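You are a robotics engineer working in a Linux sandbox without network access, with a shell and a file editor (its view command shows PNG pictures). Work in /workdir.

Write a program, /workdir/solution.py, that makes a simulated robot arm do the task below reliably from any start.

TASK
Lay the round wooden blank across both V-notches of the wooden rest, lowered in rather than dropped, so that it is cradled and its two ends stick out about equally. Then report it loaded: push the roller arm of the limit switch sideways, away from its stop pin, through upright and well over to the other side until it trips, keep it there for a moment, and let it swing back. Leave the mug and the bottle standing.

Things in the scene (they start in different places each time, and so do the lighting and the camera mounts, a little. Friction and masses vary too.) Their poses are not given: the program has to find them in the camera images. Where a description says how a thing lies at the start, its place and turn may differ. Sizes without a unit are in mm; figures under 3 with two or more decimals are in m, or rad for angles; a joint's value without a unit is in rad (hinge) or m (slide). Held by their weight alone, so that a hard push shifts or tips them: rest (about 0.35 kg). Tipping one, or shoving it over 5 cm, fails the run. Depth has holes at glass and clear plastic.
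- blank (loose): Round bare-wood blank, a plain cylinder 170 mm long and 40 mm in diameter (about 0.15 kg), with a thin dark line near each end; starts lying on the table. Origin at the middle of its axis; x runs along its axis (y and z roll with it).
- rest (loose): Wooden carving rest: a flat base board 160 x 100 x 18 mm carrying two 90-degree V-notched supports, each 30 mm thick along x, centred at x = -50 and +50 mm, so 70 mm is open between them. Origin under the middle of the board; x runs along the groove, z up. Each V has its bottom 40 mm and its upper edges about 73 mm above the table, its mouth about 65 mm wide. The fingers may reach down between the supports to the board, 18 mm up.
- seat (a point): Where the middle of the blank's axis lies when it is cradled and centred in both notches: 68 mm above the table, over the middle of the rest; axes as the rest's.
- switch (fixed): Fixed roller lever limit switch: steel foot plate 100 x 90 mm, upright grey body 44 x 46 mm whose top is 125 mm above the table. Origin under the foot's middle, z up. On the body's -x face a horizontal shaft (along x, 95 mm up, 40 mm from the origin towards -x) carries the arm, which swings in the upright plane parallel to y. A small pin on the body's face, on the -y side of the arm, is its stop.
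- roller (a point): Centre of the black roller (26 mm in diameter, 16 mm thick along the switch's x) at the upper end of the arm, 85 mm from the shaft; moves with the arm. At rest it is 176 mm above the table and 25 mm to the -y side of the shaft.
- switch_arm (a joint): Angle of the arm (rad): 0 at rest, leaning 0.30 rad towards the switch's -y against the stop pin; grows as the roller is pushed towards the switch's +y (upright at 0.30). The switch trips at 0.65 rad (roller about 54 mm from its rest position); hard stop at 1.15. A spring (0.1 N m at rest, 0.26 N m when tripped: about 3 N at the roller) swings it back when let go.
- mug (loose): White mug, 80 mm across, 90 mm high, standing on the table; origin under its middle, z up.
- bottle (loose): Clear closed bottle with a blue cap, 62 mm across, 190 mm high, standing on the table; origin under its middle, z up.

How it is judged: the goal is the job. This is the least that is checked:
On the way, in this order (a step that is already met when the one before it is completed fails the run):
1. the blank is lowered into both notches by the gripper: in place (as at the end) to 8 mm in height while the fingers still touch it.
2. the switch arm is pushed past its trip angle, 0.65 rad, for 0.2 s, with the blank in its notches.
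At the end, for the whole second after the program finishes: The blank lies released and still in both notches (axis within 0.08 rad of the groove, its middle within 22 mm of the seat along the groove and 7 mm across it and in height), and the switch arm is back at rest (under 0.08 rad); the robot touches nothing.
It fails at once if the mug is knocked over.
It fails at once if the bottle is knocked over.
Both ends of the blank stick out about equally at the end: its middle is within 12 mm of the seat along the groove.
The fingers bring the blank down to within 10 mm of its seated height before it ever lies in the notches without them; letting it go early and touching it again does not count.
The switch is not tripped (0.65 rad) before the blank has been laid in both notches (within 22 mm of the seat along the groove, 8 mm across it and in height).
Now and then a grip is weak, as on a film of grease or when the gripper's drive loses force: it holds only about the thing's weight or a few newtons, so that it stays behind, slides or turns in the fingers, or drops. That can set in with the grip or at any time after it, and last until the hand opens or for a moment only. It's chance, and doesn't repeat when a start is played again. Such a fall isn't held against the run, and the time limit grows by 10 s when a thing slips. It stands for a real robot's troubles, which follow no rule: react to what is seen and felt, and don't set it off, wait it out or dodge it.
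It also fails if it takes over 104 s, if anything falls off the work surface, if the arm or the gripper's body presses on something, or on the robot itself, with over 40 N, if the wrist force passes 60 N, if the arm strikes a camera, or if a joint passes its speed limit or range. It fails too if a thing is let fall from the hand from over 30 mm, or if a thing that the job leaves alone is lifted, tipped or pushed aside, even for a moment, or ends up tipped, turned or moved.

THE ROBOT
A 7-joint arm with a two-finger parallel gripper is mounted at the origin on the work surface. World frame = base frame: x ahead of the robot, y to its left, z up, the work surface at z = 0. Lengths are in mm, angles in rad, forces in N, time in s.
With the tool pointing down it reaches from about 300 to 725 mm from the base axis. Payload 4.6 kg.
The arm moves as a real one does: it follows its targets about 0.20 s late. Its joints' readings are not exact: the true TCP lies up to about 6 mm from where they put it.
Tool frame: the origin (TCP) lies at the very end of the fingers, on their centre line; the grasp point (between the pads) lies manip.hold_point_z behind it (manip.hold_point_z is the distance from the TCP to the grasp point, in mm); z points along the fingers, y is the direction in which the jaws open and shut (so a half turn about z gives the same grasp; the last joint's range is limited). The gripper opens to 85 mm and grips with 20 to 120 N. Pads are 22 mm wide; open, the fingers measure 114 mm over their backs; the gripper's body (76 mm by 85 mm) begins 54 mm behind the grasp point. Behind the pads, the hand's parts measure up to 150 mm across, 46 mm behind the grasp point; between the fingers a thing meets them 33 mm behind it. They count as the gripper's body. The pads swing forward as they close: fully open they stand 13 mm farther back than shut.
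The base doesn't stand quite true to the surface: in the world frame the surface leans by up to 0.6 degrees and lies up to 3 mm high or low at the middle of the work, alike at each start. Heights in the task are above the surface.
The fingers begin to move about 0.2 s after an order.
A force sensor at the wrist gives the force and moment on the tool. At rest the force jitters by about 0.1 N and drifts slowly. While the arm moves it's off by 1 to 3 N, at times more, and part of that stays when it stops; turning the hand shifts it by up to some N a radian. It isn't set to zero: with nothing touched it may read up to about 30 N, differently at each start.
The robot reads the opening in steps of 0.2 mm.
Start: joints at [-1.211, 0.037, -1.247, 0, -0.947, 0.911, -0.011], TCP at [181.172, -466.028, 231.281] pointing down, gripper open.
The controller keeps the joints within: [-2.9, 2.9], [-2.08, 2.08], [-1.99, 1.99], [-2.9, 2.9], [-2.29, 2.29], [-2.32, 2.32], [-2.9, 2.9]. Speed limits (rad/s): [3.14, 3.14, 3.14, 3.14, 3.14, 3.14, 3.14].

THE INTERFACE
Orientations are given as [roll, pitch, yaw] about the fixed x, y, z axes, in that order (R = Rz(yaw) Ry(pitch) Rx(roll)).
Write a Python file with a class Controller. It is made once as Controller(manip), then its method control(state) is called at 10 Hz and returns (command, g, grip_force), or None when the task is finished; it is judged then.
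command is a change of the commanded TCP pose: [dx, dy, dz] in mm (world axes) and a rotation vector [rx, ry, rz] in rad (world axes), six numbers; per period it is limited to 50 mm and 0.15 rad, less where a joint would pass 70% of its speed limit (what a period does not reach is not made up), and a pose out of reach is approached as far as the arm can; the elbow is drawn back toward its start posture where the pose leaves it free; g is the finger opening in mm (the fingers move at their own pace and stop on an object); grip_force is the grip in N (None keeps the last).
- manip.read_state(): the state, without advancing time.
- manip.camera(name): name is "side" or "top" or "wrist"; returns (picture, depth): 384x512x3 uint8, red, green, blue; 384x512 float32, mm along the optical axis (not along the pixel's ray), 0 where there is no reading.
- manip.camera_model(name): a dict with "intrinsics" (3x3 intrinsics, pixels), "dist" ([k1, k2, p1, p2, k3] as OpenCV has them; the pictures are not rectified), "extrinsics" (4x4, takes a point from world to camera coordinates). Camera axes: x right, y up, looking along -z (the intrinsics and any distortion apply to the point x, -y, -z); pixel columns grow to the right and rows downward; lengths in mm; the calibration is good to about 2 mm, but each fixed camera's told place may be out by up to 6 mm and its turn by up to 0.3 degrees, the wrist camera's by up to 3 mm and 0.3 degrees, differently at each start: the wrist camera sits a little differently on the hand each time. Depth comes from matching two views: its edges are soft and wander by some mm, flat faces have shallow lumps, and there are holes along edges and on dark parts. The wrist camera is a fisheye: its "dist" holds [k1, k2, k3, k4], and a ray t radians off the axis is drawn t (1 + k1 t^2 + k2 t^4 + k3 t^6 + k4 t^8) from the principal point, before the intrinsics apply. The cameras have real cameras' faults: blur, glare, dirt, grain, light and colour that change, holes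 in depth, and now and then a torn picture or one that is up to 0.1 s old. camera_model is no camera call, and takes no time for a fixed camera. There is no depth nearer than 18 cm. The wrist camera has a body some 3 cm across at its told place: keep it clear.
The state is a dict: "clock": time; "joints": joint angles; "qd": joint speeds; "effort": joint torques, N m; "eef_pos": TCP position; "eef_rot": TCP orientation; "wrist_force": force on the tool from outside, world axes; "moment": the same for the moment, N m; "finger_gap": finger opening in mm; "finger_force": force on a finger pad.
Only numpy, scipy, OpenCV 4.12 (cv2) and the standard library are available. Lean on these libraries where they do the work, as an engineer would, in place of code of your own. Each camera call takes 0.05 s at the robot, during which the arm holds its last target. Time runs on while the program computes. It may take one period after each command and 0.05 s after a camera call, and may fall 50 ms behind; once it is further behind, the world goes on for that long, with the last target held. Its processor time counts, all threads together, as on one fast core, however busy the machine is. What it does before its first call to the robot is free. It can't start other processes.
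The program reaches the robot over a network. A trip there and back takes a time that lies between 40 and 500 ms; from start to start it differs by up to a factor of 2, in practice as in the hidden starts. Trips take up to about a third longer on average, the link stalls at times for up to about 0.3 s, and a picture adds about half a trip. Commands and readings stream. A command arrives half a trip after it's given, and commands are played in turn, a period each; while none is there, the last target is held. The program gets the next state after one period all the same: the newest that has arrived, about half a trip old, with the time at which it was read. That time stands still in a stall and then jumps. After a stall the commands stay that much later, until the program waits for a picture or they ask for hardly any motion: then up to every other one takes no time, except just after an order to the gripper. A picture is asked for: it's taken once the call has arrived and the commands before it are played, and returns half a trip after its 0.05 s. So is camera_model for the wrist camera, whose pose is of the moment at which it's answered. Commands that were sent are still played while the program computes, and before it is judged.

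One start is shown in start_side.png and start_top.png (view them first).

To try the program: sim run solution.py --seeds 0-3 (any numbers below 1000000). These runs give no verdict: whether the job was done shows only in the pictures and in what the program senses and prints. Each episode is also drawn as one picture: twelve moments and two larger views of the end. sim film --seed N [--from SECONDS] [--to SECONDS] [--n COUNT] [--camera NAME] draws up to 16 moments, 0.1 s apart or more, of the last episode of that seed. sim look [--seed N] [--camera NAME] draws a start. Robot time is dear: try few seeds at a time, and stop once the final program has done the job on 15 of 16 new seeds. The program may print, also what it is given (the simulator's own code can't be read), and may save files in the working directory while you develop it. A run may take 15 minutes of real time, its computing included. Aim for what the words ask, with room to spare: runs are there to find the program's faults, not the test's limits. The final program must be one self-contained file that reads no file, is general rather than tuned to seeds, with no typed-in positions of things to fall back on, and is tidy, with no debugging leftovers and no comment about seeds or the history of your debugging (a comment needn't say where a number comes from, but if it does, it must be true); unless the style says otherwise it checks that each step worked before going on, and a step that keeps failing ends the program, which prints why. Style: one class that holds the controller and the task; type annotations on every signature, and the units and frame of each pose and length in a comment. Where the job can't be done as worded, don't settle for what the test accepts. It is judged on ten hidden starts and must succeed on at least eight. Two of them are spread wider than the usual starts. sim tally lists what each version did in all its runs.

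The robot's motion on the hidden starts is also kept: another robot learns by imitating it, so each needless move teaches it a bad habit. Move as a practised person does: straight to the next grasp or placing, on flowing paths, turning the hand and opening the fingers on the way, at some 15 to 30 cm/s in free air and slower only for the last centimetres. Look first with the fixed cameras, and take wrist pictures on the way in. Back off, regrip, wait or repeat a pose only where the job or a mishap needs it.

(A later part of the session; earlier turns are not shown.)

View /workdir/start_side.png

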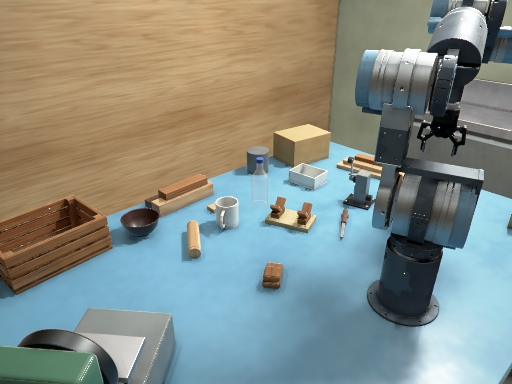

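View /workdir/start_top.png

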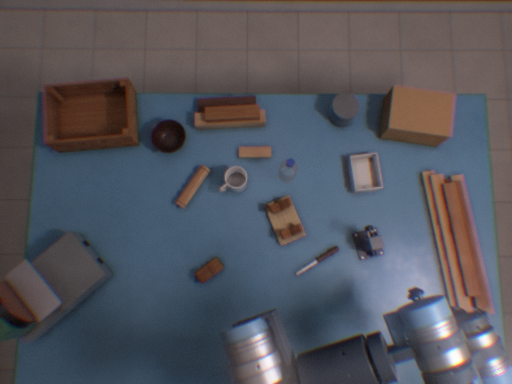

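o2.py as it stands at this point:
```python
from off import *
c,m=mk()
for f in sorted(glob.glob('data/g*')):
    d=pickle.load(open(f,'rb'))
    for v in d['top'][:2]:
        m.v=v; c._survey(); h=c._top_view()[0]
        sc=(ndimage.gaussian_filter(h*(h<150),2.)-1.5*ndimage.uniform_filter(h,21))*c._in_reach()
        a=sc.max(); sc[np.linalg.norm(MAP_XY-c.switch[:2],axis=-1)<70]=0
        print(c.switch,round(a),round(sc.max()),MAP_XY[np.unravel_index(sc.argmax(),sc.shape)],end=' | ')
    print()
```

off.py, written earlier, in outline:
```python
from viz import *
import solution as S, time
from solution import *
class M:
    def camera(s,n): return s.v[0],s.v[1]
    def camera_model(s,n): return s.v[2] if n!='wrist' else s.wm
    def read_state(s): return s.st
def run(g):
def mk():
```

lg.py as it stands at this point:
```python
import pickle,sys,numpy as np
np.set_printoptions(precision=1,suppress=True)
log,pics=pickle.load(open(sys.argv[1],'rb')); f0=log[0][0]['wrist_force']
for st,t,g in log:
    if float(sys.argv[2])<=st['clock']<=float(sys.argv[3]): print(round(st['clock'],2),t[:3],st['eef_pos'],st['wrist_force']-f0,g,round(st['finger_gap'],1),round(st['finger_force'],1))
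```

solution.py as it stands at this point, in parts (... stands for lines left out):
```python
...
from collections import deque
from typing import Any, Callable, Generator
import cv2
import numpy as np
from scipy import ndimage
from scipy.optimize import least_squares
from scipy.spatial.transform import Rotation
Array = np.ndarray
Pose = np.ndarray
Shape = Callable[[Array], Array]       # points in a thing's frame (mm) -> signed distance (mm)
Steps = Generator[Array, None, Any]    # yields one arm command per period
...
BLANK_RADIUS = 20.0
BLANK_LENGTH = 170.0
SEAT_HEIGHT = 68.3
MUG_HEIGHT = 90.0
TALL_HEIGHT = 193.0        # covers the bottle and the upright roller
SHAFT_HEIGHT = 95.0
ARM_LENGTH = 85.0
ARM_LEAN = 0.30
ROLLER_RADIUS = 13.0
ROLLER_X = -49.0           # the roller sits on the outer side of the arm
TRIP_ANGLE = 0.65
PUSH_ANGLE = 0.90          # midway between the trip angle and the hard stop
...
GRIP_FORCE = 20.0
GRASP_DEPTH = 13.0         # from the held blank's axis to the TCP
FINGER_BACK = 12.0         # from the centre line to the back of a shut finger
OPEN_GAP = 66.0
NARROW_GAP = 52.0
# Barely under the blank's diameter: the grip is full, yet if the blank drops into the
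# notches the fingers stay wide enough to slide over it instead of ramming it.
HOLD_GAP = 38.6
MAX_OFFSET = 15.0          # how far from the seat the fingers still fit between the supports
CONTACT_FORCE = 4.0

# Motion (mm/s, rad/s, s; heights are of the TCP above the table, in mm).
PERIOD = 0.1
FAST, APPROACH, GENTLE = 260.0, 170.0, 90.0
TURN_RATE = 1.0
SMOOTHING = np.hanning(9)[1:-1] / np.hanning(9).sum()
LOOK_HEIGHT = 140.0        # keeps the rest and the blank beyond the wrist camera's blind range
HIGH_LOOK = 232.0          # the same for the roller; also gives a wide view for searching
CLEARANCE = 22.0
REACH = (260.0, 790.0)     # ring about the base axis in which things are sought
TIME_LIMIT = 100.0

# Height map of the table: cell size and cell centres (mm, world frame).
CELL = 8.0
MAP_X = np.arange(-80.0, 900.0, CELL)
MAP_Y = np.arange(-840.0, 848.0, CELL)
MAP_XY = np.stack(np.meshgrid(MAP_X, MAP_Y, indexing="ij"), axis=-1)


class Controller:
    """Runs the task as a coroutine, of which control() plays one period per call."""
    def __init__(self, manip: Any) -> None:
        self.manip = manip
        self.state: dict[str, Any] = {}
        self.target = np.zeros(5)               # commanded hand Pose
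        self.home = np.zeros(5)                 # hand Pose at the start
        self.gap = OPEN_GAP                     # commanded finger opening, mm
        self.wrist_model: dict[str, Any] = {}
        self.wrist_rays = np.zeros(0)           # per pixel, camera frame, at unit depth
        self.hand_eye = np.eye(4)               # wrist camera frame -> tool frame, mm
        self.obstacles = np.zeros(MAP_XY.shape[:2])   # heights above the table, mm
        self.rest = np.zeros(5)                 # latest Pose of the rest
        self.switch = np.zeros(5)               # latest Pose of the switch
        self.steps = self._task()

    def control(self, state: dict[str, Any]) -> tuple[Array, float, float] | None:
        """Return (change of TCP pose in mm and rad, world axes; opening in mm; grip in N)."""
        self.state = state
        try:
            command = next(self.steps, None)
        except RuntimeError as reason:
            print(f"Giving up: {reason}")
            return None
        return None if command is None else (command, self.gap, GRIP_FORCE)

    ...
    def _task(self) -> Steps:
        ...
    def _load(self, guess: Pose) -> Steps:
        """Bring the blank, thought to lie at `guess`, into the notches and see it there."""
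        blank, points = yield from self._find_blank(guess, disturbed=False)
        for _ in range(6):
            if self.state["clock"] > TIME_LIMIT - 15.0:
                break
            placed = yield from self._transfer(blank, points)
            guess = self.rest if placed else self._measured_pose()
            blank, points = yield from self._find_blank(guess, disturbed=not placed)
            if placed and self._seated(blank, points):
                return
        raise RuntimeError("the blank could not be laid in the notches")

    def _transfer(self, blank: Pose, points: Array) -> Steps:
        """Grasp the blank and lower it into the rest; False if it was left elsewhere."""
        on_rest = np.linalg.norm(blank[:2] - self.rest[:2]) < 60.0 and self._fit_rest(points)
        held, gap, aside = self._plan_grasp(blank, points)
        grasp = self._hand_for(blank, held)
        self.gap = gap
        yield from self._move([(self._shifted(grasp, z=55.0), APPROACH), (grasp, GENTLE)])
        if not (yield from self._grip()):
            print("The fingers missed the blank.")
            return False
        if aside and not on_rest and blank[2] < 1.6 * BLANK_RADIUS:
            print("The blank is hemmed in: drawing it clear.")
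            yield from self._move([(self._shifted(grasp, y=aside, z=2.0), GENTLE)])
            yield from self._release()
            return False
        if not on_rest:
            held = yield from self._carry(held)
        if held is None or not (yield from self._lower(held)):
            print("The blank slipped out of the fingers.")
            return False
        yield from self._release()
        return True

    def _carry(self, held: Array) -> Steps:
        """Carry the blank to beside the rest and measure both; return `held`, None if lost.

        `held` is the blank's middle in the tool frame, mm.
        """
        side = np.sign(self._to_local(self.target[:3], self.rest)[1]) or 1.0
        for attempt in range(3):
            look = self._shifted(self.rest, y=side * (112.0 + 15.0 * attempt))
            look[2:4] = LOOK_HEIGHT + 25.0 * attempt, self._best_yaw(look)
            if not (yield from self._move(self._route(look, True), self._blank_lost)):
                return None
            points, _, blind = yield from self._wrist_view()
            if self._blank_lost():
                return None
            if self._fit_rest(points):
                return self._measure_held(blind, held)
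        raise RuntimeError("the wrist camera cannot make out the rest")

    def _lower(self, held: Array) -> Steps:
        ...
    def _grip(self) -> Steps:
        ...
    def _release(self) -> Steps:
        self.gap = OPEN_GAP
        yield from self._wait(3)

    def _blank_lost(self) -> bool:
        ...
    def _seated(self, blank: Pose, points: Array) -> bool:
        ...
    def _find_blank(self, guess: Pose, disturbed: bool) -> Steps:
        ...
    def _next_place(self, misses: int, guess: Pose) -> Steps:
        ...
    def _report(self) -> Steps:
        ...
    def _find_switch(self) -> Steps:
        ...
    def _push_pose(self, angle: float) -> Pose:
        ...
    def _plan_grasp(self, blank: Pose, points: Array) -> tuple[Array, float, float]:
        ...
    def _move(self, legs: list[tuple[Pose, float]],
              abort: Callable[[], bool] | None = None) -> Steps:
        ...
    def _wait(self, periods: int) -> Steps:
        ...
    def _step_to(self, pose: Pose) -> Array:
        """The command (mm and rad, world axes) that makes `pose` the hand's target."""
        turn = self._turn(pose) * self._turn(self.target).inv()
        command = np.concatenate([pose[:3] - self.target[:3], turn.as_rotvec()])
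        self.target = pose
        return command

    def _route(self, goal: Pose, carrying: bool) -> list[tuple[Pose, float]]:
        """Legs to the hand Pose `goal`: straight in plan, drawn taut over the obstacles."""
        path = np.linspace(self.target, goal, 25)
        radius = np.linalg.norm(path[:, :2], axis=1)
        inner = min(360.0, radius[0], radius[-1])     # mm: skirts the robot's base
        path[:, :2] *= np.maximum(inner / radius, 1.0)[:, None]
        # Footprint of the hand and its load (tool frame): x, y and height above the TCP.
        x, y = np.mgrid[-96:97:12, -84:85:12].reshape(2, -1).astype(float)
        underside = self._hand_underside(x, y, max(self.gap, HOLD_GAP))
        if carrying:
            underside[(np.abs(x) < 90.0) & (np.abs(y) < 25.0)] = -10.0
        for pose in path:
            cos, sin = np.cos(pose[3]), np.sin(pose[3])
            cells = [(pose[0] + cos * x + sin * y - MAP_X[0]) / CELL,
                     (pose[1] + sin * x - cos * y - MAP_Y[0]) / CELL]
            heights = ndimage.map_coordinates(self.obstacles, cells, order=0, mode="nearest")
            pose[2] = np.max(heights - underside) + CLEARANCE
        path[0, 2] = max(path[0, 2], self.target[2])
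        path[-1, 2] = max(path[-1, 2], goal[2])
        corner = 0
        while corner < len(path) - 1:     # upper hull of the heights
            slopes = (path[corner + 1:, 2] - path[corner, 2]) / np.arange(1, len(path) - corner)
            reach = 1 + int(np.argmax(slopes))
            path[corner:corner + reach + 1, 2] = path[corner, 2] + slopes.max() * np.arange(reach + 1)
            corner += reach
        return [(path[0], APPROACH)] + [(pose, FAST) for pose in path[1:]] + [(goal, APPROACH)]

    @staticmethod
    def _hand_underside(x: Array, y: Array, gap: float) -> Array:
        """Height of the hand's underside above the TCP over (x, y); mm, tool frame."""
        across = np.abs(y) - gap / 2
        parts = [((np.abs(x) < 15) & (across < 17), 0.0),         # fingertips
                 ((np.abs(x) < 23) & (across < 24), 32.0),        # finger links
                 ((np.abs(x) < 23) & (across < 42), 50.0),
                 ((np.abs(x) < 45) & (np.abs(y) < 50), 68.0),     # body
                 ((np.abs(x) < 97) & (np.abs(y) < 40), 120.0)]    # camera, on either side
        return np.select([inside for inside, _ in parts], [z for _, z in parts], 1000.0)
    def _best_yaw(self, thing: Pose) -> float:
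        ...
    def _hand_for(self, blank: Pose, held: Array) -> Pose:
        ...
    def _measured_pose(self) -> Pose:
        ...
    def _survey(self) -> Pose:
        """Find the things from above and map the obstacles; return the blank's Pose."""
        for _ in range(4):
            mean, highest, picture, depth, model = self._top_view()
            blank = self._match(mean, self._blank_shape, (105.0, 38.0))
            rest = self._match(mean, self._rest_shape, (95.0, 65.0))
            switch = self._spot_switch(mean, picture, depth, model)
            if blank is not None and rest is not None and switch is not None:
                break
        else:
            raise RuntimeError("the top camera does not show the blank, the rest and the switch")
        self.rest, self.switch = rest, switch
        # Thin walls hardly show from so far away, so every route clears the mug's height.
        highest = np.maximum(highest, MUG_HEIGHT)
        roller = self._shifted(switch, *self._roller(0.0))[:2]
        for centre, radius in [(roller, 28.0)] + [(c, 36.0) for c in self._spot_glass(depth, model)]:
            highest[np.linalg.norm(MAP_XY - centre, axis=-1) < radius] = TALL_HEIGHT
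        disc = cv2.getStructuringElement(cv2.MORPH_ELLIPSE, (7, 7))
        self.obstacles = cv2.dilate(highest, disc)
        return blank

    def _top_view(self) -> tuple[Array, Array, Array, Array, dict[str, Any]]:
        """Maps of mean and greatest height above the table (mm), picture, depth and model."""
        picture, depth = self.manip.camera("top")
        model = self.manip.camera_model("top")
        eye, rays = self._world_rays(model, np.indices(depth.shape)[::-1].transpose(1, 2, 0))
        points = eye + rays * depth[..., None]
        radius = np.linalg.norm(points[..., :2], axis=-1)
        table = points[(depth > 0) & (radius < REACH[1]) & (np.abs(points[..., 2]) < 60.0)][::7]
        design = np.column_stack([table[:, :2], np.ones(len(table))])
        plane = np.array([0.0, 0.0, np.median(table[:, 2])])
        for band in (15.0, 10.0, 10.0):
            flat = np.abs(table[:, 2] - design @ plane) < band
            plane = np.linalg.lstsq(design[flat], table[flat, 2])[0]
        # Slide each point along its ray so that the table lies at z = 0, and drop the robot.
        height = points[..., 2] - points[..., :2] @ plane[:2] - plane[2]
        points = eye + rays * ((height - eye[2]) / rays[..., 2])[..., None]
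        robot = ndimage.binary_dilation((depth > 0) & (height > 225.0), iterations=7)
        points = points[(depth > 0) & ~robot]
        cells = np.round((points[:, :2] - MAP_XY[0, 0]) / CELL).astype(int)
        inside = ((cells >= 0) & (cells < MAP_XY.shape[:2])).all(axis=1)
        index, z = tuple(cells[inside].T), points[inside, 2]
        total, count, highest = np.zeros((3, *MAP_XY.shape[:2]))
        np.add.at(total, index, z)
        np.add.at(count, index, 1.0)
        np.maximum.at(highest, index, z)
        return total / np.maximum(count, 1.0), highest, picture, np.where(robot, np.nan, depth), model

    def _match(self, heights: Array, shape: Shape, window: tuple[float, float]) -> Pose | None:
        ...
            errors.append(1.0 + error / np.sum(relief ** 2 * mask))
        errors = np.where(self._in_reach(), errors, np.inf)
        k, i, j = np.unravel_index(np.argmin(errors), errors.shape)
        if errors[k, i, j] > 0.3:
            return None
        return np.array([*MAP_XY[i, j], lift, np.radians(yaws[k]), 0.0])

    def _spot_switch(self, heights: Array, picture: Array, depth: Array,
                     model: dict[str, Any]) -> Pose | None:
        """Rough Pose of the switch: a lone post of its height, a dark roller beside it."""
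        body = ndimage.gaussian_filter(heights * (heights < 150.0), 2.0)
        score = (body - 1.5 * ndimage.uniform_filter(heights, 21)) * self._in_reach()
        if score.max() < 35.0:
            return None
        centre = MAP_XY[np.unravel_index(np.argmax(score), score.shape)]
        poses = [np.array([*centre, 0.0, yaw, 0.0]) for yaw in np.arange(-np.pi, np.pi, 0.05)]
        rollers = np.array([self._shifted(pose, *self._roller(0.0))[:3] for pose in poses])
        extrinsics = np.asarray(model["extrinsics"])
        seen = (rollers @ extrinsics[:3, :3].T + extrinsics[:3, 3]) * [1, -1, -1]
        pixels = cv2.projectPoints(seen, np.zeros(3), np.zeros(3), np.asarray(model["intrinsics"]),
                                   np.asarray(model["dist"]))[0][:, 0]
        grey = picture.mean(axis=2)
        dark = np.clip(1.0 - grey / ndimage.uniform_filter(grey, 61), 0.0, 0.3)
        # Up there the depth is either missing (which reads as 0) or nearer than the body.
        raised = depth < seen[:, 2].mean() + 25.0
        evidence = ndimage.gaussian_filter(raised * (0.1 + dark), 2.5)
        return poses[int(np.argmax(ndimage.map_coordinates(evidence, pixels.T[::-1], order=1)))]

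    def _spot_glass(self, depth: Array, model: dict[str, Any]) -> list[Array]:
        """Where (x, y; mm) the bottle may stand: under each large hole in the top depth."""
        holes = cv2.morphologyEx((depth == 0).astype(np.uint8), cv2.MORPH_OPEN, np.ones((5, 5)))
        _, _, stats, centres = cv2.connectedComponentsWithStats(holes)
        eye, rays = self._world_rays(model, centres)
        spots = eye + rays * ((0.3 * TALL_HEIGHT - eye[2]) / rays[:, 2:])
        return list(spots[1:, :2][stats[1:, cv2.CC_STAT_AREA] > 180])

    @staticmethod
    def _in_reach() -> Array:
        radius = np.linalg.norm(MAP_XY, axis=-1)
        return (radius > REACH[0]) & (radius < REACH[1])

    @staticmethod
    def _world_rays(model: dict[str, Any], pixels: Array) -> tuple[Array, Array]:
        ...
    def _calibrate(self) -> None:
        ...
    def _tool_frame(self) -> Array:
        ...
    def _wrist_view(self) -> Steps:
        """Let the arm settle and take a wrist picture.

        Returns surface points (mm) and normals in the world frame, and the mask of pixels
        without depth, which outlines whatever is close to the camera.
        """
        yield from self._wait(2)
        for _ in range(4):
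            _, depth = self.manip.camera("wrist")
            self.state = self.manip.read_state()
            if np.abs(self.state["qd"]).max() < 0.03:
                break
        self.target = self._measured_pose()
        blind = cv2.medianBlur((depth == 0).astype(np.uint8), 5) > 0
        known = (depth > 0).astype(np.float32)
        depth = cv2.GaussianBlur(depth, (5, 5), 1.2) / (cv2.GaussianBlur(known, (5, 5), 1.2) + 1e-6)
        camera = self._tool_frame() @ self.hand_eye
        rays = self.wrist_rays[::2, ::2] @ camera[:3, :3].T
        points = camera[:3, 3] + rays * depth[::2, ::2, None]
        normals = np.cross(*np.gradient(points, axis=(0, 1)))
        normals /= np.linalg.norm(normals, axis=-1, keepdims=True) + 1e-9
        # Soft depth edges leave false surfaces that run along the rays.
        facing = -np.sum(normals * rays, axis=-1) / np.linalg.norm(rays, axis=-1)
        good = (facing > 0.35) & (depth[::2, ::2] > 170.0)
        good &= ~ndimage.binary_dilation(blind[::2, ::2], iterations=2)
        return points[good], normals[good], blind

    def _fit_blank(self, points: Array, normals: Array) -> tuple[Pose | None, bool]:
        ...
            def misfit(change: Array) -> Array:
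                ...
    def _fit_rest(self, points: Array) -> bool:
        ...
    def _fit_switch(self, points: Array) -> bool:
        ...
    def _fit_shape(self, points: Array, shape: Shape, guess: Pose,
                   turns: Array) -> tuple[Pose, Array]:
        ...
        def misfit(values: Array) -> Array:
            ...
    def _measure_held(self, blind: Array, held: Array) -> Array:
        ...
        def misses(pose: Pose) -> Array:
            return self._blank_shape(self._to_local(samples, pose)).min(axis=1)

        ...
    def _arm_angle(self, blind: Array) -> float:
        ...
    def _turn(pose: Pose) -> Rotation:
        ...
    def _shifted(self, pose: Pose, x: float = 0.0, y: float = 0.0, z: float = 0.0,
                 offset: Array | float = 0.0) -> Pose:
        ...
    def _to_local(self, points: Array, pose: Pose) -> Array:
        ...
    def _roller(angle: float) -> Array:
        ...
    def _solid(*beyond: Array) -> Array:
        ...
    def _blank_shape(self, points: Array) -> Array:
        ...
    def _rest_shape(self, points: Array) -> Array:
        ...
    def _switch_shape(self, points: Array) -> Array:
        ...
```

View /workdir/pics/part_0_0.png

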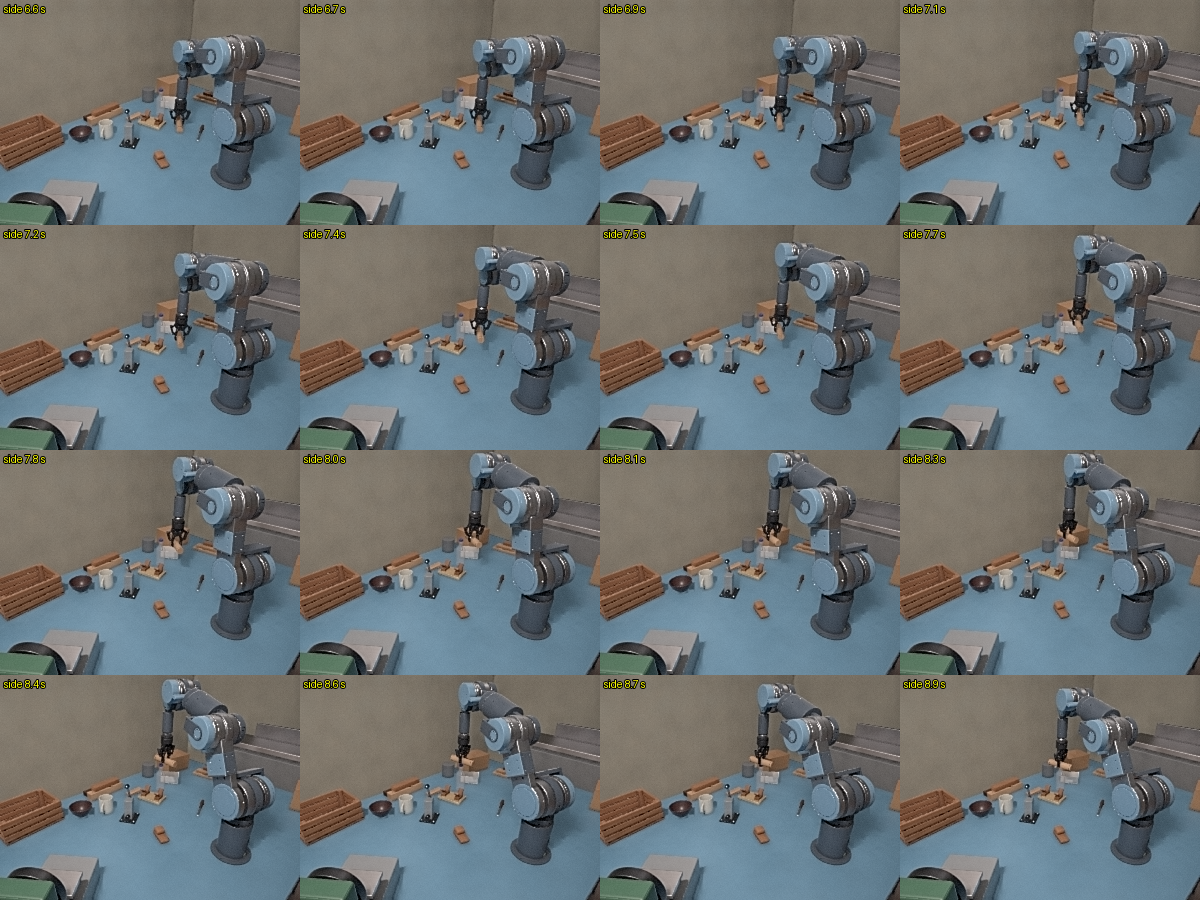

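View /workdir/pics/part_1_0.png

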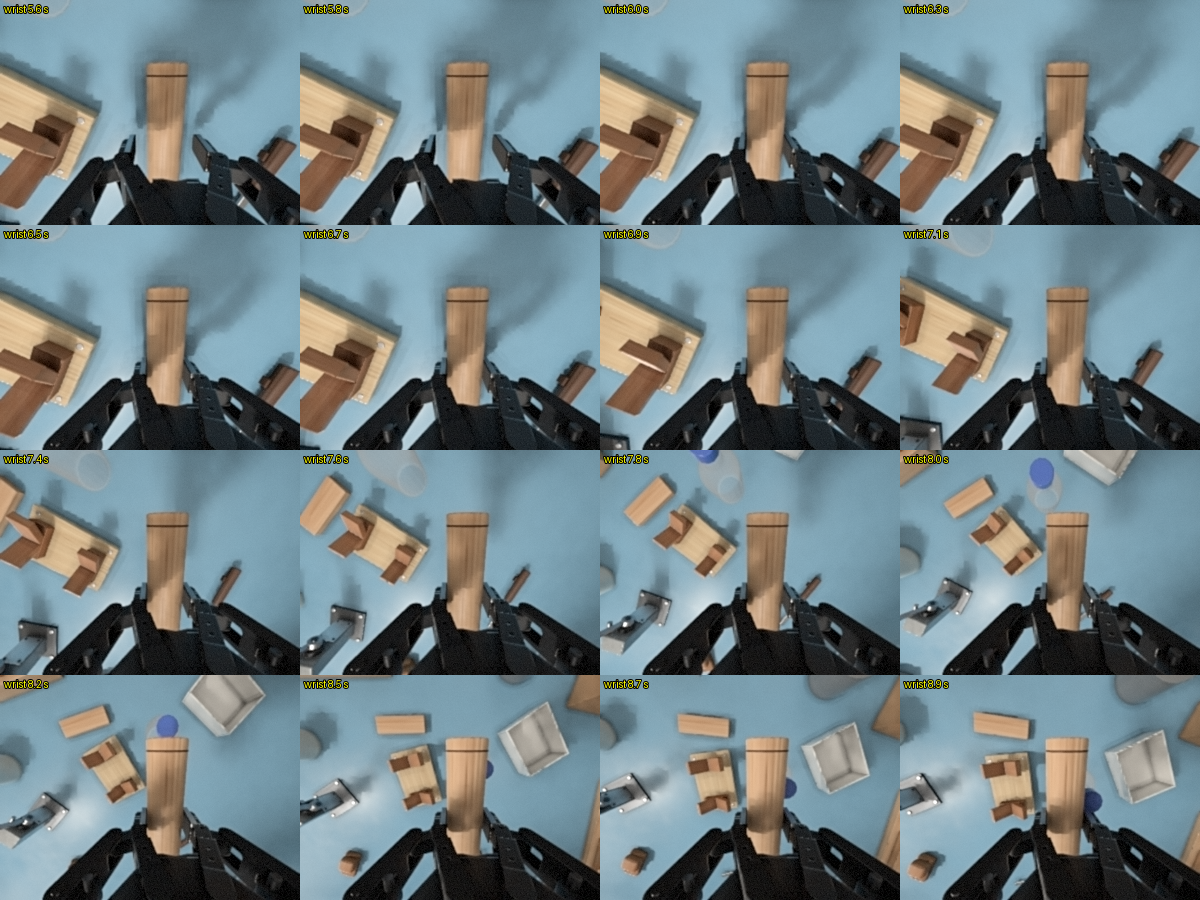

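```bash
cd /workdir; python3 - <<'E'
s=open('solution.py').read()
def rep(a,b):
    global s
    assert s.count(a)==1,a
    s=s.replace(a,b)
i=s.index("    def _route("); j=s.index("    @staticmethod\n    def _hand_underside")
s=s[:i]+'''    def _route(self, goal: Pose, carrying: bool) -> list[tuple[Pose, float]]:
        """Legs to the hand Pose `goal`: straight in plan, drawn taut over the obstacles.

        The route ends above `goal` if that is too close to an obstacle.
        """
        path = np.linspace(self.target, goal, 25)
        radius = np.linalg.norm(path[:, :2], axis=1)
        inner = min(360.0, radius[0], radius[-1])     # mm: skirts the robot's base
        path[:, :2] *= np.maximum(inner / radius, 1.0)[:, None]
        heights = np.array([self._safe_height(pose, carrying) for pose in path])
        heights[[0, -1]] = np.maximum(heights[[0, -1]], path[[0, -1], 2])
        corner = 0
        while corner < len(path) - 1:     # upper hull of the heights
            slopes = (heights[corner + 1:] - heights[corner]) / np.arange(1, len(path) - corner)
            span = 1 + int(np.argmax(slopes))
            heights[corner:corner + span + 1] = heights[corner] + slopes.max() * np.arange(span + 1)
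            corner += span
        path[:, 2] = heights
        return [(path[0], APPROACH)] + [(pose, FAST) for pose in path[1:]]

    def _safe_height(self, pose: Pose, carrying: bool) -> float:
        """The least TCP height (mm) at which the hand at `pose` clears the obstacle map."""
        x, y = np.mgrid[-96:97:12, -84:85:12].reshape(2, -1).astype(float)   # mm, tool frame
        underside = self._hand_underside(x, y, max(self.gap, HOLD_GAP))
        if carrying:
            underside[(np.abs(x) < BLANK_LENGTH / 2) & (np.abs(y) < 25.0)] = -10.0
        spots = pose[:3] + self._turn(pose).apply(np.column_stack([x, y, np.zeros_like(x)]))
        cells = (spots[:, :2] - MAP_XY[0, 0]) / CELL
        heights = ndimage.map_coordinates(self.obstacles, cells.T, order=0, mode="nearest")
        return float(np.max(heights - underside)) + CLEARANCE

'''+s[j:]
i=s.index("        side = np.sign(self._to_local"); j=s.index("            if not (yield from self._move(self._route(look, True)")
s=s[:i]+'''        # The blank hides what is straight below it, so the rest is viewed from one side.
        above = np.array([*self.rest[:2], LOOK_HEIGHT, self._best_yaw(self.rest), 0.0])
        looks = [self._shifted(above, x=x, y=y) for x in (-20.0, -70.0) for y in (-112.0, 112.0)]
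        for look in looks:
            look[2] = max(look[2], self._safe_height(look, True))
        looks.sort(key=lambda look: np.linalg.norm(look[:3] - self.target[:3])
                   + np.linalg.norm(look[:3] - above[:3]) + look[2])
        for look in looks:
'''+s[j:]
rep('''            guess = self.rest if placed else self._measured_pose()
            blank, points = yield from self._find_blank(guess, disturbed=not placed)
''','''            fell = not placed and self.last_held[2] > blank[2] + 25.0
            blank, points = yield from self._find_blank(self.last_held, disturbed=fell)
''')
rep('''        self.gap = gap
''','''        self.gap, self.last_held = gap, grasp
''')
rep('''        self.state = state
        try:
''','''        self.state = state
        if state["finger_force"] > 1.0 and self.gap == HOLD_GAP:
            self.last_held = self._measured_pose()
        try:
''')
rep('''        self.gap = OPEN_GAP                     # commanded''','''        self.last_held = np.zeros(5)            # hand Pose when the pads last felt the blank
        self.gap = OPEN_GAP                     # commanded''')
rep("MAP_X = np.arange(-80.0","MAP_X = np.arange(40.0")
rep('''        robot = ndimage.binary_dilation((depth > 0) & (height > 225.0), iterations=7)
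        points = points[(depth > 0) & ~robot]
''','''        robot = ndimage.binary_opening((depth > 0) & (height > 225.0), iterations=3)
        robot = ndimage.binary_dilation(robot, iterations=10)
        points = points[(depth > 0) & ~robot & (height < 225.0)]
''')
open('solution.py','w').write(s)
E
python3 o2.py | cut -c1-130
cat > o3.py <<'E'
from off import *
import sys
c,m=mk()
orig=S.least_squares
def ls(*a,**k):
    r=orig(*a,**k); ls.last=r; return r
S.least_squares=ls
for f in sorted(glob.glob('data/r*')):
    log,pics=pickle.load(open(f,'rb'))
    for n,im,dp,st,_ in pics:
        if n=='wrist' and st['finger_force']>1 and st['finger_gap']>30:
            m.v=(im,dp); m.st=st; P,N,bl=run(c._wrist_view()); o=c._measure_held(bl,np.array([0,0,-13.])); print(f,o,ls.last.x,np.mean(abs(ls.last.fun)<1.5).round(2),len(ls.last.fun))
E
python3 o3.py; python3 lg.py data/r464_88*.pkl 13 26|awk 'NR%2'
```

```text
[536.   184.     0.     2.21   0.  ] 66 28 [312. 176.] | [536.   184.     0.     2.16   0.  ] 67 26 [304. 176.] | 
[384.   440.     0.    -3.09   0.  ] 72 28 [ 440. -232.] | [384.   440.     0.     1.26   0.  ] 72 29 [ 664. -152.] | 
[504.   224.     0.    -2.99   0.  ] 74 38 [ 96. 760.] | [504.   224.     0.    -2.94   0.  ] 73 39 [ 88. 768.] | 
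[ 496.   -384.      0.      2.56    0.  ] 68 29 [ 96. 768.] | [ 496.   -384.      0.      2.61    0.  ] 68 30 [ 96. 768.] | 
[ 416.   -232.      0.     -3.04    0.  ] 72 31 [ 88. 776.] | [ 416.   -224.      0.     -3.14    0.  ] 73 34 [ 88. 776.] | 
[536.   408.     0.     2.31   0.  ] 69 24 [336. 168.] | [536.   408.     0.     1.51   0.  ] 68 26 [336. 168.] | 
[560.    16.     0.    -2.44   0.  ] 62 24 [ 80. 768.] | [560.    16.     0.    -2.54   0.  ] 65 23 [512. 296.] | 
[512.   336.     0.     2.71   0.  ] 71 27 [344. 112.] | [512.   336.     0.     2.76   0.  ] 70 24 [592.  40.] | 
[632.   -72.     0.     2.71   0.  ] 67 30 [ 760. -184.] | [632.   -72.     0.     2.66   0.  ] 67 29 [ 88. 776.] | 
[408.   264.     0.     2.11   0.  ] 68 23 [512.   8.] | [416.   256.     0.     2.31   0.  ] 68 25 [416. -32.] | 
[504.    80.     0.    -2.99   0.  ] 67 33 [ 80. 768.] | [504.    80.     0.    -2.99   0.  ] 71 27 [ 456. -240.] | 
[400.   448.     0.    -2.99   0.  ] 71 26 [ 96. 776.] | [400.   448.     0.    -2.99   0.  ] 65 24 [344. 224.] | 
[520.   336.     0.     2.91   0.  ] 63 31 [ 88. 776.] | [520.   336.     0.     2.86   0.  ] 64 27 [ 96. 768.] | 
[584.   352.     0.    -2.49   0.  ] 70 25 [520.  72.] | [584.   344.     0.    -2.49   0.  ] 71 28 [104. 768.] | 
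[496.   184.     0.     2.46   0.  ] 69 26 [ 80. 776.] | [496.   184.     0.     2.36   0.  ] 67 31 [ 88. 768.] | 
[632.    96.     0.    -2.24   0.  ] 70 28 [352. 152.] | [632.   104.     0.    -0.54   0.  ] 75 27 [344. 152.] | 
data/r464_88_-240.pkl [  0.   0. -13.] [ -0.93  -2.59 -16.39   0.     0.01] 1.0 136
data/r520_240_-80.pkl [  0.   0. -13.] [ -0.57  -0.06 -16.91  -0.    -0.  ] 0.96 141
data/r608_-104_-392.pkl [  0.   0. -13.] [  0.02  -0.41 -15.53  -0.     0.01] 0.98 148
13.07 [ 383.4 -250.3   54.7] [ 383.5 -250.4   57.3] [ 0.6  1.2 -1.4] 38.6 39.3 20.4
13.27 [ 383.4 -250.3   54.3] [ 383.5 -250.5   56. ] [ 0.6  0.9 -0.5] 38.6 39.3 20.4
13.48 [ 383.4 -250.3   53.9] [ 383.5 -250.5   55.4] [0.4 0.4 0.3] 38.6 39.3 20.5
13.68 [ 383.4 -250.3   53.9] [ 383.5 -250.5   55.1] [0.5 3.4 6.2] 66.0 39.3 21.0
13.89 [ 383.4 -250.3   54.5] [ 383.6 -250.6   54.9] [0.5 3.5 8.1] 66.0 39.3 21.2
14.06 [ 383.4 -250.3   63.6] [ 383.6 -250.6   54.8] [-0.5  4.9 13.7] 66.0 39.3 21.7
14.25 [ 383.4 -250.3   89.2] [ 383.7 -250.7   54.6] [0.2 1.2 0.8] 66.0 41.7 0.0
14.47 [ 383.4 -250.3  120.2] [ 383.4 -250.5   53.8] [ 0.4  1.3 -0.1] 66.0 66.0 0.0
14.68 [ 383.4 -250.3  137.1] [ 383.3 -250.5   56.8] [ 0.6  1.1 -0.3] 66.0 66.0 0.0
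14.89 [ 383.4 -250.3  140. ] [ 383.5 -250.5   74.2] [ 1.   0.7 -0.2] 66.0 66.0 0.0
15.07 [ 383.4 -250.3  140. ] [ 383.7 -250.7   98.9] [0.7 1.2 0.6] 66.0 66.0 0.0
16.01 [ 383.6 -245.4  140.3] [ 383.3 -250.5  139.9] [ 0.4  1.1 -0.2] 0.0 66.0 0.0
16.21 [ 385.3 -219.7  143.5] [ 383.3 -250.5  139.9] [ 0.3  1.  -0.3] 0.0 66.0 0.0
16.41 [ 388.4 -173.3  149.1] [ 383.3 -250.5  140. ] [0.3 1.1 0. ] 0.0 66.0 0.0
16.62 [ 391.7 -121.7  155.4] [ 383.6 -246.9  141.1] [ 0.8  0.9 -0.1] 0.0 49.2 0.0
16.82 [395.1 -70.2 161.7] [ 385.  -228.2  143. ] [ 0.3  1.2 -0.7] 0.0 18.9 0.0
16.95 [398.5 -18.7 168. ] [ 386.8 -204.8  145.8] [0.4 0.4 1.2] 0.0 0.5 0.0
17.22 [401.9  32.8 174.3] [ 391.4 -141.5  153.6] [ 0.6  1.3 -1.1] 0.0 0.0 0.0
17.41 [405.3  84.3 180.6] [394.8 -93.4 159.5] [ 0.   0.5 -0.7] 0.0 0.0 0.0
17.58 [408.7 135.8 186.8] [397.6 -51.2 164.1] [ 0.4  1.4 -0.3] 0.0 0.0 0.0
17.82 [412.1 187.3 193.1] [400.8   7.2 171.1] [ 0.8  1.7 -1.1] 0.0 0.0 0.0
18.02 [415.4 238.8 199.4] [403.4  53.9 176.8] [0.5 1.4 0.1] 0.0 0.0 0.0
18.22 [418.8 290.3 205.7] [406.7 104.2 183.1] [1.2 1.2 0.9] 0.0 0.0 0.0
18.38 [422.2 341.8 212. ] [409.4 144.7 188.1] [1.2 0.6 0.4] 0.0 0.0 0.0
18.62 [425.6 393.3 218.2] [413.5 206.7 195.8] [0.7 1.7 0.1] 0.0 0.0 0.0
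18.82 [428.9 444.3 224.5] [416.9 258.2 202.2] [0.3 0.5 0.1] 0.0 0.0 0.0
18.98 [431.6 485.3 229.5] [419.7 301.1 207.6] [-0.5  2.  -0.1] 0.0 0.0 0.0
19.21 [432.8 503.6 231.7] [423.5 359.2 214.8] [0.1 0.6 0.1] 0.0 0.0 0.0
19.42 [433.  506.1 232. ] [427.1 412.8 221.4] [0.7 1.3 0.3] 0.0 0.0 0.0
19.62 [433.  506.1 232. ] [430. 460. 227.] [-0.4  1.7  0.4] 0.0 0.0 0.0
20.47 [432.2 504.6 229.3] [433.1 505.9 232.3] [ 0.4  1.2 -0.2] 0.0 0.0 0.0
20.68 [428.7 499.4 213.7] [433.1 506.  232.2] [ 0.5  1.2 -0.1] 0.0 0.0 0.0
20.85 [425.2 492.9 186.6] [433.1 506.1 232.2] [ 0.4  1.2 -0.1] 0.0 0.0 0.0
21.07 [424.7 484.5 166.3] [432.9 505.8 230.5] [0.3 1.2 0.4] 0.0 0.0 0.0
21.28 [426.  470.  161.1] [430.1 502.5 220.5] [ 1.   1.5 -0.1] 0.0 0.0 0.0
21.45 [427.6 452.4 161.7] [427.2 497.9 203.2] [0.6 1.  0.6] 0.0 0.0 0.0
21.68 [429.2 434.8 160. ] [424.7 490.  176.9] [1.1 1.6 0.5] 0.0 0.0 0.0
21.87 [430.7 418.5 155.1] [425.  480.1 165.2] [0.1 0.9 0.3] 0.0 0.0 0.0
22.08 [431.7 407.5 150.3] [427.1 463.4 162.5] [0.6 4.5 2.4] 0.0 -0.0 1.4
22.28 [432.1 403.9 148.6] [428.6 445.7 161.4] [0.4 4.2 3. ] 0.0 -0.0 1.4
22.47 [432.1 403.6 148.4] [430.  429.9 158.4] [0.2 4.1 3.2] 0.0 -0.0 1.5
22.68 [432.1 404.3 148.6] [431.3 414.5 153.1] [0.4 3.8 3.2] 0.0 -0.0 1.5
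23.55 [431.7 408.4 150.6] [432.1 403.9 148.4] [0.  4.8 3. ] 0.0 -0.0 1.6
23.75 [430.6 420.1 155.6] [432.1 403.9 148.4] [-0.1  4.9  2.6] 0.0 -0.0 1.6
23.96 [429.1 436.7 160.3] [432.1 403.9 148.4] [0.4 4.8 2.3] 0.0 -0.0 1.6
24.17 [427.5 454.1 162. ] [431.9 405.8 149.3] [ 1.7  5.7 -0.3] 0.0 -0.0 2.0
24.35 [426. 470. 167.] [431.3 413.  152.4] [ 1.9  4.8 -3.1] 0.0 -0.0 2.2
24.5 [425.  481.3 186.3] [430.2 422.8 156.2] [ 1.6  4.4 -2.8] 0.0 -0.0 1.6
24.77 [424.4 488.3 213.4] [428.3 445.  161. ] [ 1.5  3.  -2. ] 0.0 -0.0 0.9
24.96 [424.1 491.7 229. ] [426.8 461.  163.9] [ 0.8  2.5 -1.8] 0.0 -0.0 0.6
25.16 [424.  492.4 232. ] [425.6 474.6 175.9] [ 1.1  1.6 -0.3] 0.0 -0.0 0.0
25.32 [424.  492.4 232. ] [425.  482.5 193.7] [0.8 1.4 0.4] 0.0 0.0 0.0
```

```bash
cd /workdir; cat > o4.py <<'E'
from off import *
c,m=mk(); A=[]
for k in ('g01','g05','g15','g09'):
    d=pickle.load(open(glob.glob(f'data/{k}*')[0],'rb')); R=[]
    for v in d['top'][:2]:
        m.v=v; c._survey(); E=v[2]['extrinsics']; q=(E[:3,:3]@np.r_[c.switch[:2],125]+E[:3,3])*[1,-1,-1]; u,w=(q[:2]/q[2]*485+[253,196]).astype(int)
        s=np.s_[w-35:w+35,u-35:u+35]; dd=c._top_view()[3]
        R+=[v[0][s][...,::-1],col(cloud(v[1],v[2])[...,2],dd>0,0,250)[s]]
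    A.append(np.hstack(R))
cv2.imwrite('a.png',cv2.resize(np.vstack(A),None,fx=4,fy=4,interpolation=0))
E
python3 o4.py
```

View /workdir/a.png

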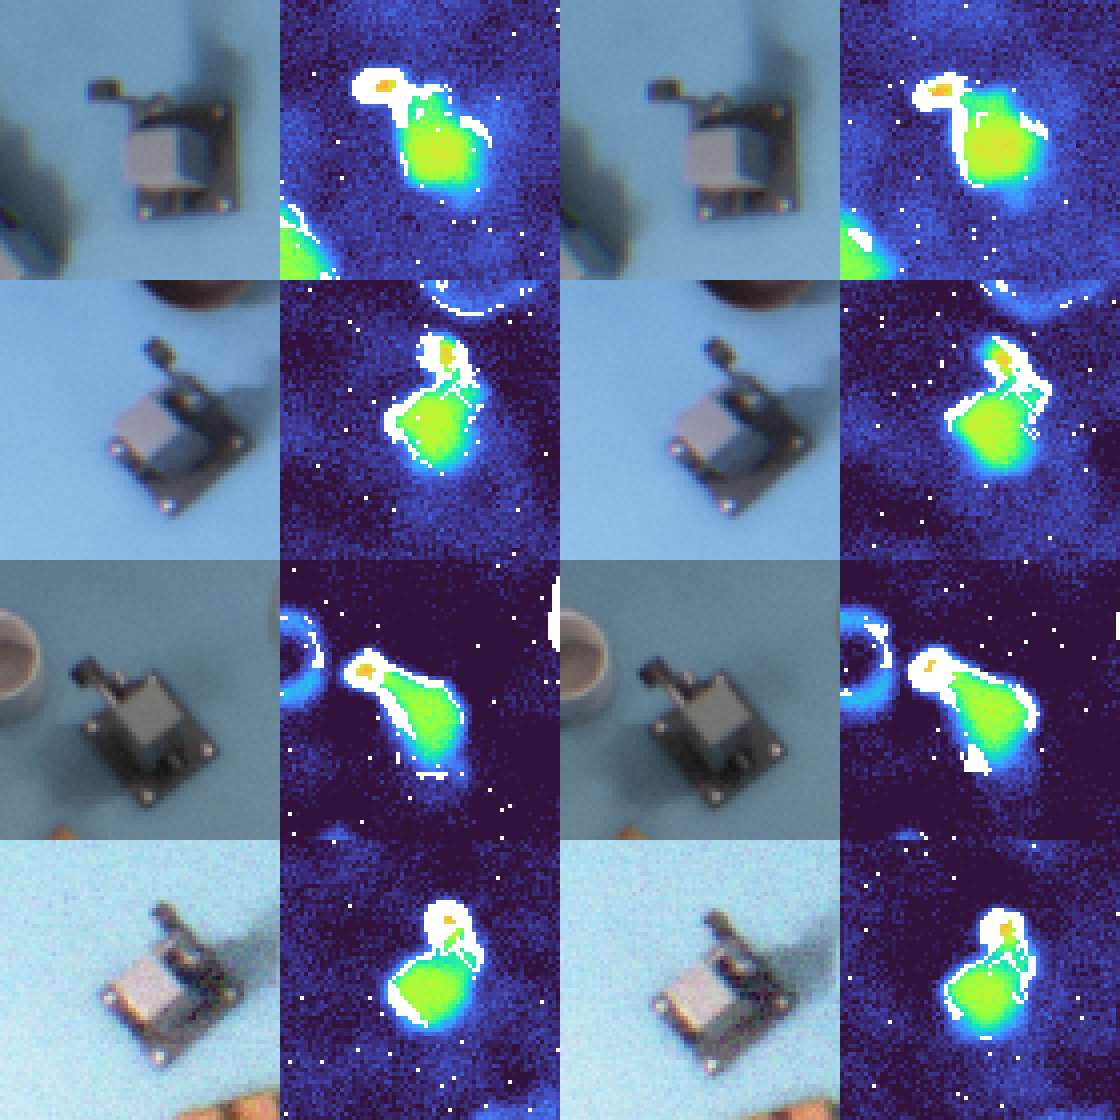

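```bash
cd /workdir; python3 - <<'E'
s=open('solution.py').read()
def rep(a,b):
    global s
    assert s.count(a)==1,a
    s=s.replace(a,b)
rep('''        grey = picture.mean(axis=2)
        dark = np.clip(1.0 - grey / ndimage.uniform_filter(grey, 61), 0.0, 0.3)
        # Up there the depth is either missing (which reads as 0) or nearer than the body.
        raised = depth < seen[:, 2].mean() + 25.0
        evidence = ndimage.gaussian_filter(raised * (0.1 + dark), 2.5)
''','''        # The roller shows as a few readings at its own height amid missing ones.
        level = np.abs(depth - seen[:, 2].mean()) < 30.0
        evidence = ndimage.gaussian_filter((depth == 0) + 2.0 * level, 3.0)
''')
rep('''    def _spot_switch(self, heights: Array, picture: Array, depth: Array,
                     model: dict[str, Any]) -> Pose | None:''','''    def _spot_switch(self, heights: Array, depth: Array, model: dict[str, Any]) -> Pose | None:''')
rep("a dark roller beside it","with the roller beside it")
rep("mean, highest, picture, depth, model =","mean, highest, depth, model =")
rep("_spot_switch(mean, picture, depth","_spot_switch(mean, depth")
rep("tuple[Array, Array, Array, Array, dict[str, Any]]","tuple[Array, Array, Array, dict[str, Any]]")
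rep("(mm), picture, depth and model.","(mm), the depth, and the model.")
rep("        picture, depth = self.manip","        _, depth = self.manip")
rep("highest, picture, np.where","highest, np.where")
rep("            return self._blank_shape(self._to_local(samples, pose)).min(axis=1)\n","            return self._blank_shape(self._to_local(samples, pose)).min(axis=1) - OUTLINE_BLEED\n")
rep("CONTACT_FORCE = 4.0\n","CONTACT_FORCE = 3.5\nOUTLINE_BLEED = 0.5        # by which the held blank's hole in the depth exceeds the blank\n")
rep("        yield from self._wait(3)","        yield from self._wait(2)")
open('solution.py','w').write(s)
E
sed -i 's/_top_view()\[3\]/_top_view()[2]/' off.py; python3 o2.py | sed 's/\] [0-9]* [0-9]* \[[^]]*\]/]/g'; python3 o3.py; cat solution.py dev_tail.py > dev.py; sim run dev.py --seeds 0,4-8
```

```text
[536.   184.     0.     2.21   0.  ] | [536.   184.     0.     2.16   0.  ] | 
[384.   440.     0.    -3.09   0.  ] | [384.   440.     0.    -2.99   0.  ] | 
[504.   224.     0.    -2.94   0.  ] | [504.   224.     0.    -2.94   0.  ] | 
[ 496.   -384.      0.      2.51    0.  ] | [ 496.   -384.      0.      2.56    0.  ] | 
[ 416.   -232.      0.     -3.09    0.  ] | [ 416.   -224.      0.     -3.09    0.  ] | 
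[536.   408.     0.     2.06   0.  ] | [536.   408.     0.     1.76   0.  ] | 
[560.    16.     0.    -2.39   0.  ] | [560.    16.     0.    -2.49   0.  ] | 
[512.   336.     0.     2.71   0.  ] | [512.   336.     0.     2.76   0.  ] | 
[632.   -72.     0.     2.66   0.  ] | [632.   -72.     0.     2.56   0.  ] | 
[408.   264.     0.     2.16   0.  ] | [416.   256.     0.     2.21   0.  ] | 
[504.    80.     0.    -2.94   0.  ] | [504.    80.     0.    -2.89   0.  ] | 
[400.   448.     0.    -3.04   0.  ] | [400.   448.     0.    -3.04   0.  ] | 
[520.   336.     0.     2.81   0.  ] | [520.   336.     0.     2.86   0.  ] | 
[584.   352.     0.    -2.54   0.  ] | [584.   344.     0.    -2.54   0.  ] | 
[496.   184.     0.     2.41   0.  ] | [496.   184.     0.     2.31   0.  ] | 
[632.    96.     0.    -2.29   0.  ] | [632.   104.     0.    -2.34   0.  ] | 
data/r464_88_-240.pkl [  0.   0. -13.] [ -1.23  -2.24 -13.63   0.     0.01] 1.0 136
data/r520_240_-80.pkl [  0.   0. -13.] [ -0.93   0.26 -14.27  -0.    -0.01] 0.96 141
data/r608_-104_-392.pkl [  0.   0. -13.] [ -0.18  -0.05 -12.15  -0.     0.01] 0.98 148
seed 0: ran (23.43 s, 0.26 s of it while the program computed)
  peaks (forces smoothed over 0.04 s; joint_speed as a share of its limit): {'wrist_N': 44.65, 'joint_speed': 0.25}
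  printed:
    top [ 472.   -176.     20.     -0.73    0.  ] [616.   -64.     0.     0.21   0.  ] [528.   184.     0.     2.16   0.  ]
    3.6 blank (array([ 459.44, -169.76,   20.54,   -0.79,    0.01]), True) qd 0.003
      grasp (array([ -0.,   0., -13.]), 66.0, 0.0)
      rest True [599.02 -66.27  -1.05   0.27   0.  ]
    8.9 held [ -0.   0. -13.]
    13.6 blank (array([599.49, -66.75,  67.96,   0.28,   0.01]), True) qd 0.004
      contact at [np.float64(0.5)] lowest -0.8 peak [-4.7  -1.7  17.45]
      rest True [598.37 -67.22   0.13   0.28   0.  ]
    Blank against the seat: [ 1.2  0.1 -0.5] mm, 0.013 rad.
    16.8 switch True [525.53 179.4    0.1    2.19   0.  ]
    Switch arm held at 0.94 rad.
    22.0 switch True [524.91 179.85   0.82   2.18   0.  ]
    The blank is loaded and reported.
    saved 472_-176_-64
seed 4: ran (23.92 s, 0.38 s of it while the program computed)
  peaks (forces smoothed over 0.04 s; joint_speed as a share of its limit): {'wrist_N': 14.27, 'joint_speed': 0.35}
  printed:
    top [488.   216.    20.    -0.94   0.  ] [448.    56.     0.    -0.31   0.  ] [ 416.   -232.      0.     -2.99    0.  ]
    4.8 blank (array([489.87, 223.05,  15.4 ,  -0.93,   0.  ]), True) qd 0.02
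      grasp (array([ -0.,   0., -13.]), 66.0, 0.0)
      rest True [451.11  58.58  -2.97  -0.39   0.  ]
    10.0 held [ -0.   0. -13.]
    15.0 blank (array([453.98,  57.49,  65.51,  -0.39,   0.01]), True) qd 0.004
      contact at [np.float64(-0.4)] lowest -1.6 peak [-1.56  2.18 14.85]
      rest True [450.6   58.97  -2.62  -0.39   0.  ]
    Blank against the seat: [ 3.7 -0.1 -0.2] mm, 0.009 rad.
    17.3 switch True [ 413.33 -227.32   -2.41   -3.19    0.  ]
    Switch arm held at 0.95 rad.
    22.5 switch True [ 412.68 -226.12   -1.93   -3.2     0.  ]
    The blank is loaded and reported.
    saved 488_216_56
seed 5: ran (27.71 s, 0.31 s of it while the program computed)
  peaks (forces smoothed over 0.04 s; joint_speed as a share of its limit): {'wrist_N': 14.15, 'joint_speed': 0.3}
  printed:
    top [528.   136.    20.    -0.31   0.  ] [ 488. -240.    0.    0.    0.] [536.   408.     0.     2.11   0.  ]
    5.5 blank (array([523.9 , 132.75,  16.96,  -0.33,   0.01]), True) qd 0.003
      grasp (array([ -0.,   0., -13.]), 66.0, 0.0)
      rest True [ 492.49 -228.76   -1.48    0.12    0.  ]
    11.4 held [ -0.   0. -13.]
    16.3 blank (array([ 492.66, -230.37,   66.8 ,    0.12,    0.01]), True) qd 0.004
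      contact at [np.float64(0.2)] lowest -1.3 peak [-0.45 -1.72 10.82]
      rest True [ 492.42 -230.54   -1.2     0.11    0.  ]
    Blank against the seat: [ 0.3  0.1 -0.3] mm, 0.012 rad.
    20.4 switch True [532.15 401.72  -3.22   2.33   0.  ]
    Switch arm held at 0.94 rad.
    26.2 switch True [530.34 403.08  -2.71   2.31   0.  ]
    The blank is loaded and reported.
    saved 528_136_-240
seed 6: ran (25.46 s, 0.3 s of it while the program computed)
  peaks (forces smoothed over 0.04 s; joint_speed as a share of its limit): {'wrist_N': 20.96, 'joint_speed': 0.44}
  printed:
    top [ 448.   -272.     20.     -0.21    0.  ] [464.   296.     0.    -0.21   0.  ] [568.    16.     0.    -2.39   0.  ]
    4.0 blank (array([ 436.55, -262.88,   21.09,   -0.19,    0.01]), True) qd 0.006
      grasp (array([ -0.,   0., -13.]), 66.0, 0.0)
      rest True [460.22 293.1   -0.52  -0.19   0.  ]
    10.6 held [ -0.   0. -13.]
    15.7 blank (array([460.45, 292.43,  69.27,  -0.2 ,   0.01]), True) qd 0.003
      contact at [np.float64(0.3)] lowest -1.2 peak [-4.7  -3.3  21.72]
      rest True [460.22 292.5    0.99  -0.2    0.  ]
    Blank against the seat: [ 0.2 -0.  -0. ] mm, 0.009 rad.
    18.2 switch True [560.88  13.99  -0.17  -2.45   0.  ]
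    Switch arm held at 0.97 rad.
    23.9 switch True [560.44  14.31   0.38  -2.45   0.  ]
    The blank is loaded and reported.
    saved 448_-272_296
seed 7: ran (34.34 s, 0.37 s of it while the program computed)
  peaks (forces smoothed over 0.04 s; joint_speed as a share of its limit): {'wrist_N': 14.15, 'joint_speed': 0.3}
  printed:
    top [ 552.   -248.     20.     -0.52    0.  ] [544.    32.     0.     0.42   0.  ] [512.   336.     0.     2.76   0.  ]
    3.8 blank (array([ 543.76, -242.02,   18.76,   -0.57,    0.01]), True) qd 0.005
      grasp (array([ -0.,   0., -13.]), 66.0, 0.0)
    The blank slipped out of the fingers.
    9.4 blank (array([ 543.27, -240.9 ,   18.97,   -0.57,    0.01]), True) qd 0.003
      grasp (array([ -0.,   0., -13.]), 66.0, 0.0)
    The blank slipped out of the fingers.
    14.9 blank (array([ 543.62, -241.04,   18.99,   -0.57,    0.01]), True) qd 0.005
      grasp (array([ -0.,   0., -13.]), 66.0, 0.0)
      rest True [531.73  32.82  -1.71   0.4    0.  ]
    20.5 held [ -0.   0. -13.]
    24.7 blank (array([532.38,  33.13,  67.48,   0.4 ,   0.01]), True) qd 0.005
      contact at [np.float64(2.4)] lowest 0.2 peak [ 0.33 -2.39 11.49]
      rest True [532.62  33.06  -0.79   0.39   0.  ]
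    Blank against the seat: [-0.2  0.2 -0. ] mm, 0.014 rad.
    27.4 switch True [502.21 334.39  -2.     2.73   0.  ]
    Switch arm held at 0.95 rad.
    32.9 switch True [501.6  333.04  -1.43   2.74   0.  ]
    The blank is loaded and reported.
    saved 552_-248_32
seed 8: ran (26.29 s, 0.31 s of it while the program computed)
  peaks (forces smoothed over 0.04 s; joint_speed as a share of its limit): {'wrist_N': 13.32, 'joint_speed': 0.23}
  printed:
    top [440.   336.    20.     0.63   0.  ] [ 504.  -368.     0.    -0.1    0. ] [624.   -72.     0.     2.61   0.  ]
    5.6 blank (array([436.7 , 339.53,  18.46,   0.65,   0.01]), True) qd 0.009
      grasp (array([ -0.,   0., -13.]), 66.0, 0.0)
      rest True [ 495.49 -363.46    0.23   -0.16    0.  ]
    12.5 held [ -0.   0. -13.]
    16.5 blank (array([ 495.61, -362.83,   68.47,   -0.15,    0.01]), True) qd 0.003
      contact at [np.float64(3.0)] lowest 0.7 peak [-1.09  3.93 13.3 ]
      rest True [ 494.9  -362.78    0.36   -0.15    0.  ]
    Blank against the seat: [ 0.7  0.1 -0.2] mm, 0.012 rad.
    19.4 switch True [622.67 -68.53  -0.69   2.69   0.  ]
    Switch arm held at 0.94 rad.
    24.9 switch True [622.39 -68.61  -0.36   2.67   0.  ]
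    The blank is loaded and reported.
    saved 440_336_-368
seed 0 drawn, picture: /workdir/pics/film_29_0.png
seed 4 drawn, picture: /workdir/pics/film_29_4.png
seed 5 drawn, picture: /workdir/pics/film_29_5.png
seed 6 drawn, picture: /workdir/pics/film_29_6.png
seed 7 drawn, picture: /workdir/pics/film_29_7.png
seed 8 drawn, picture: /workdir/pics/film_29_8.png
6 run
```

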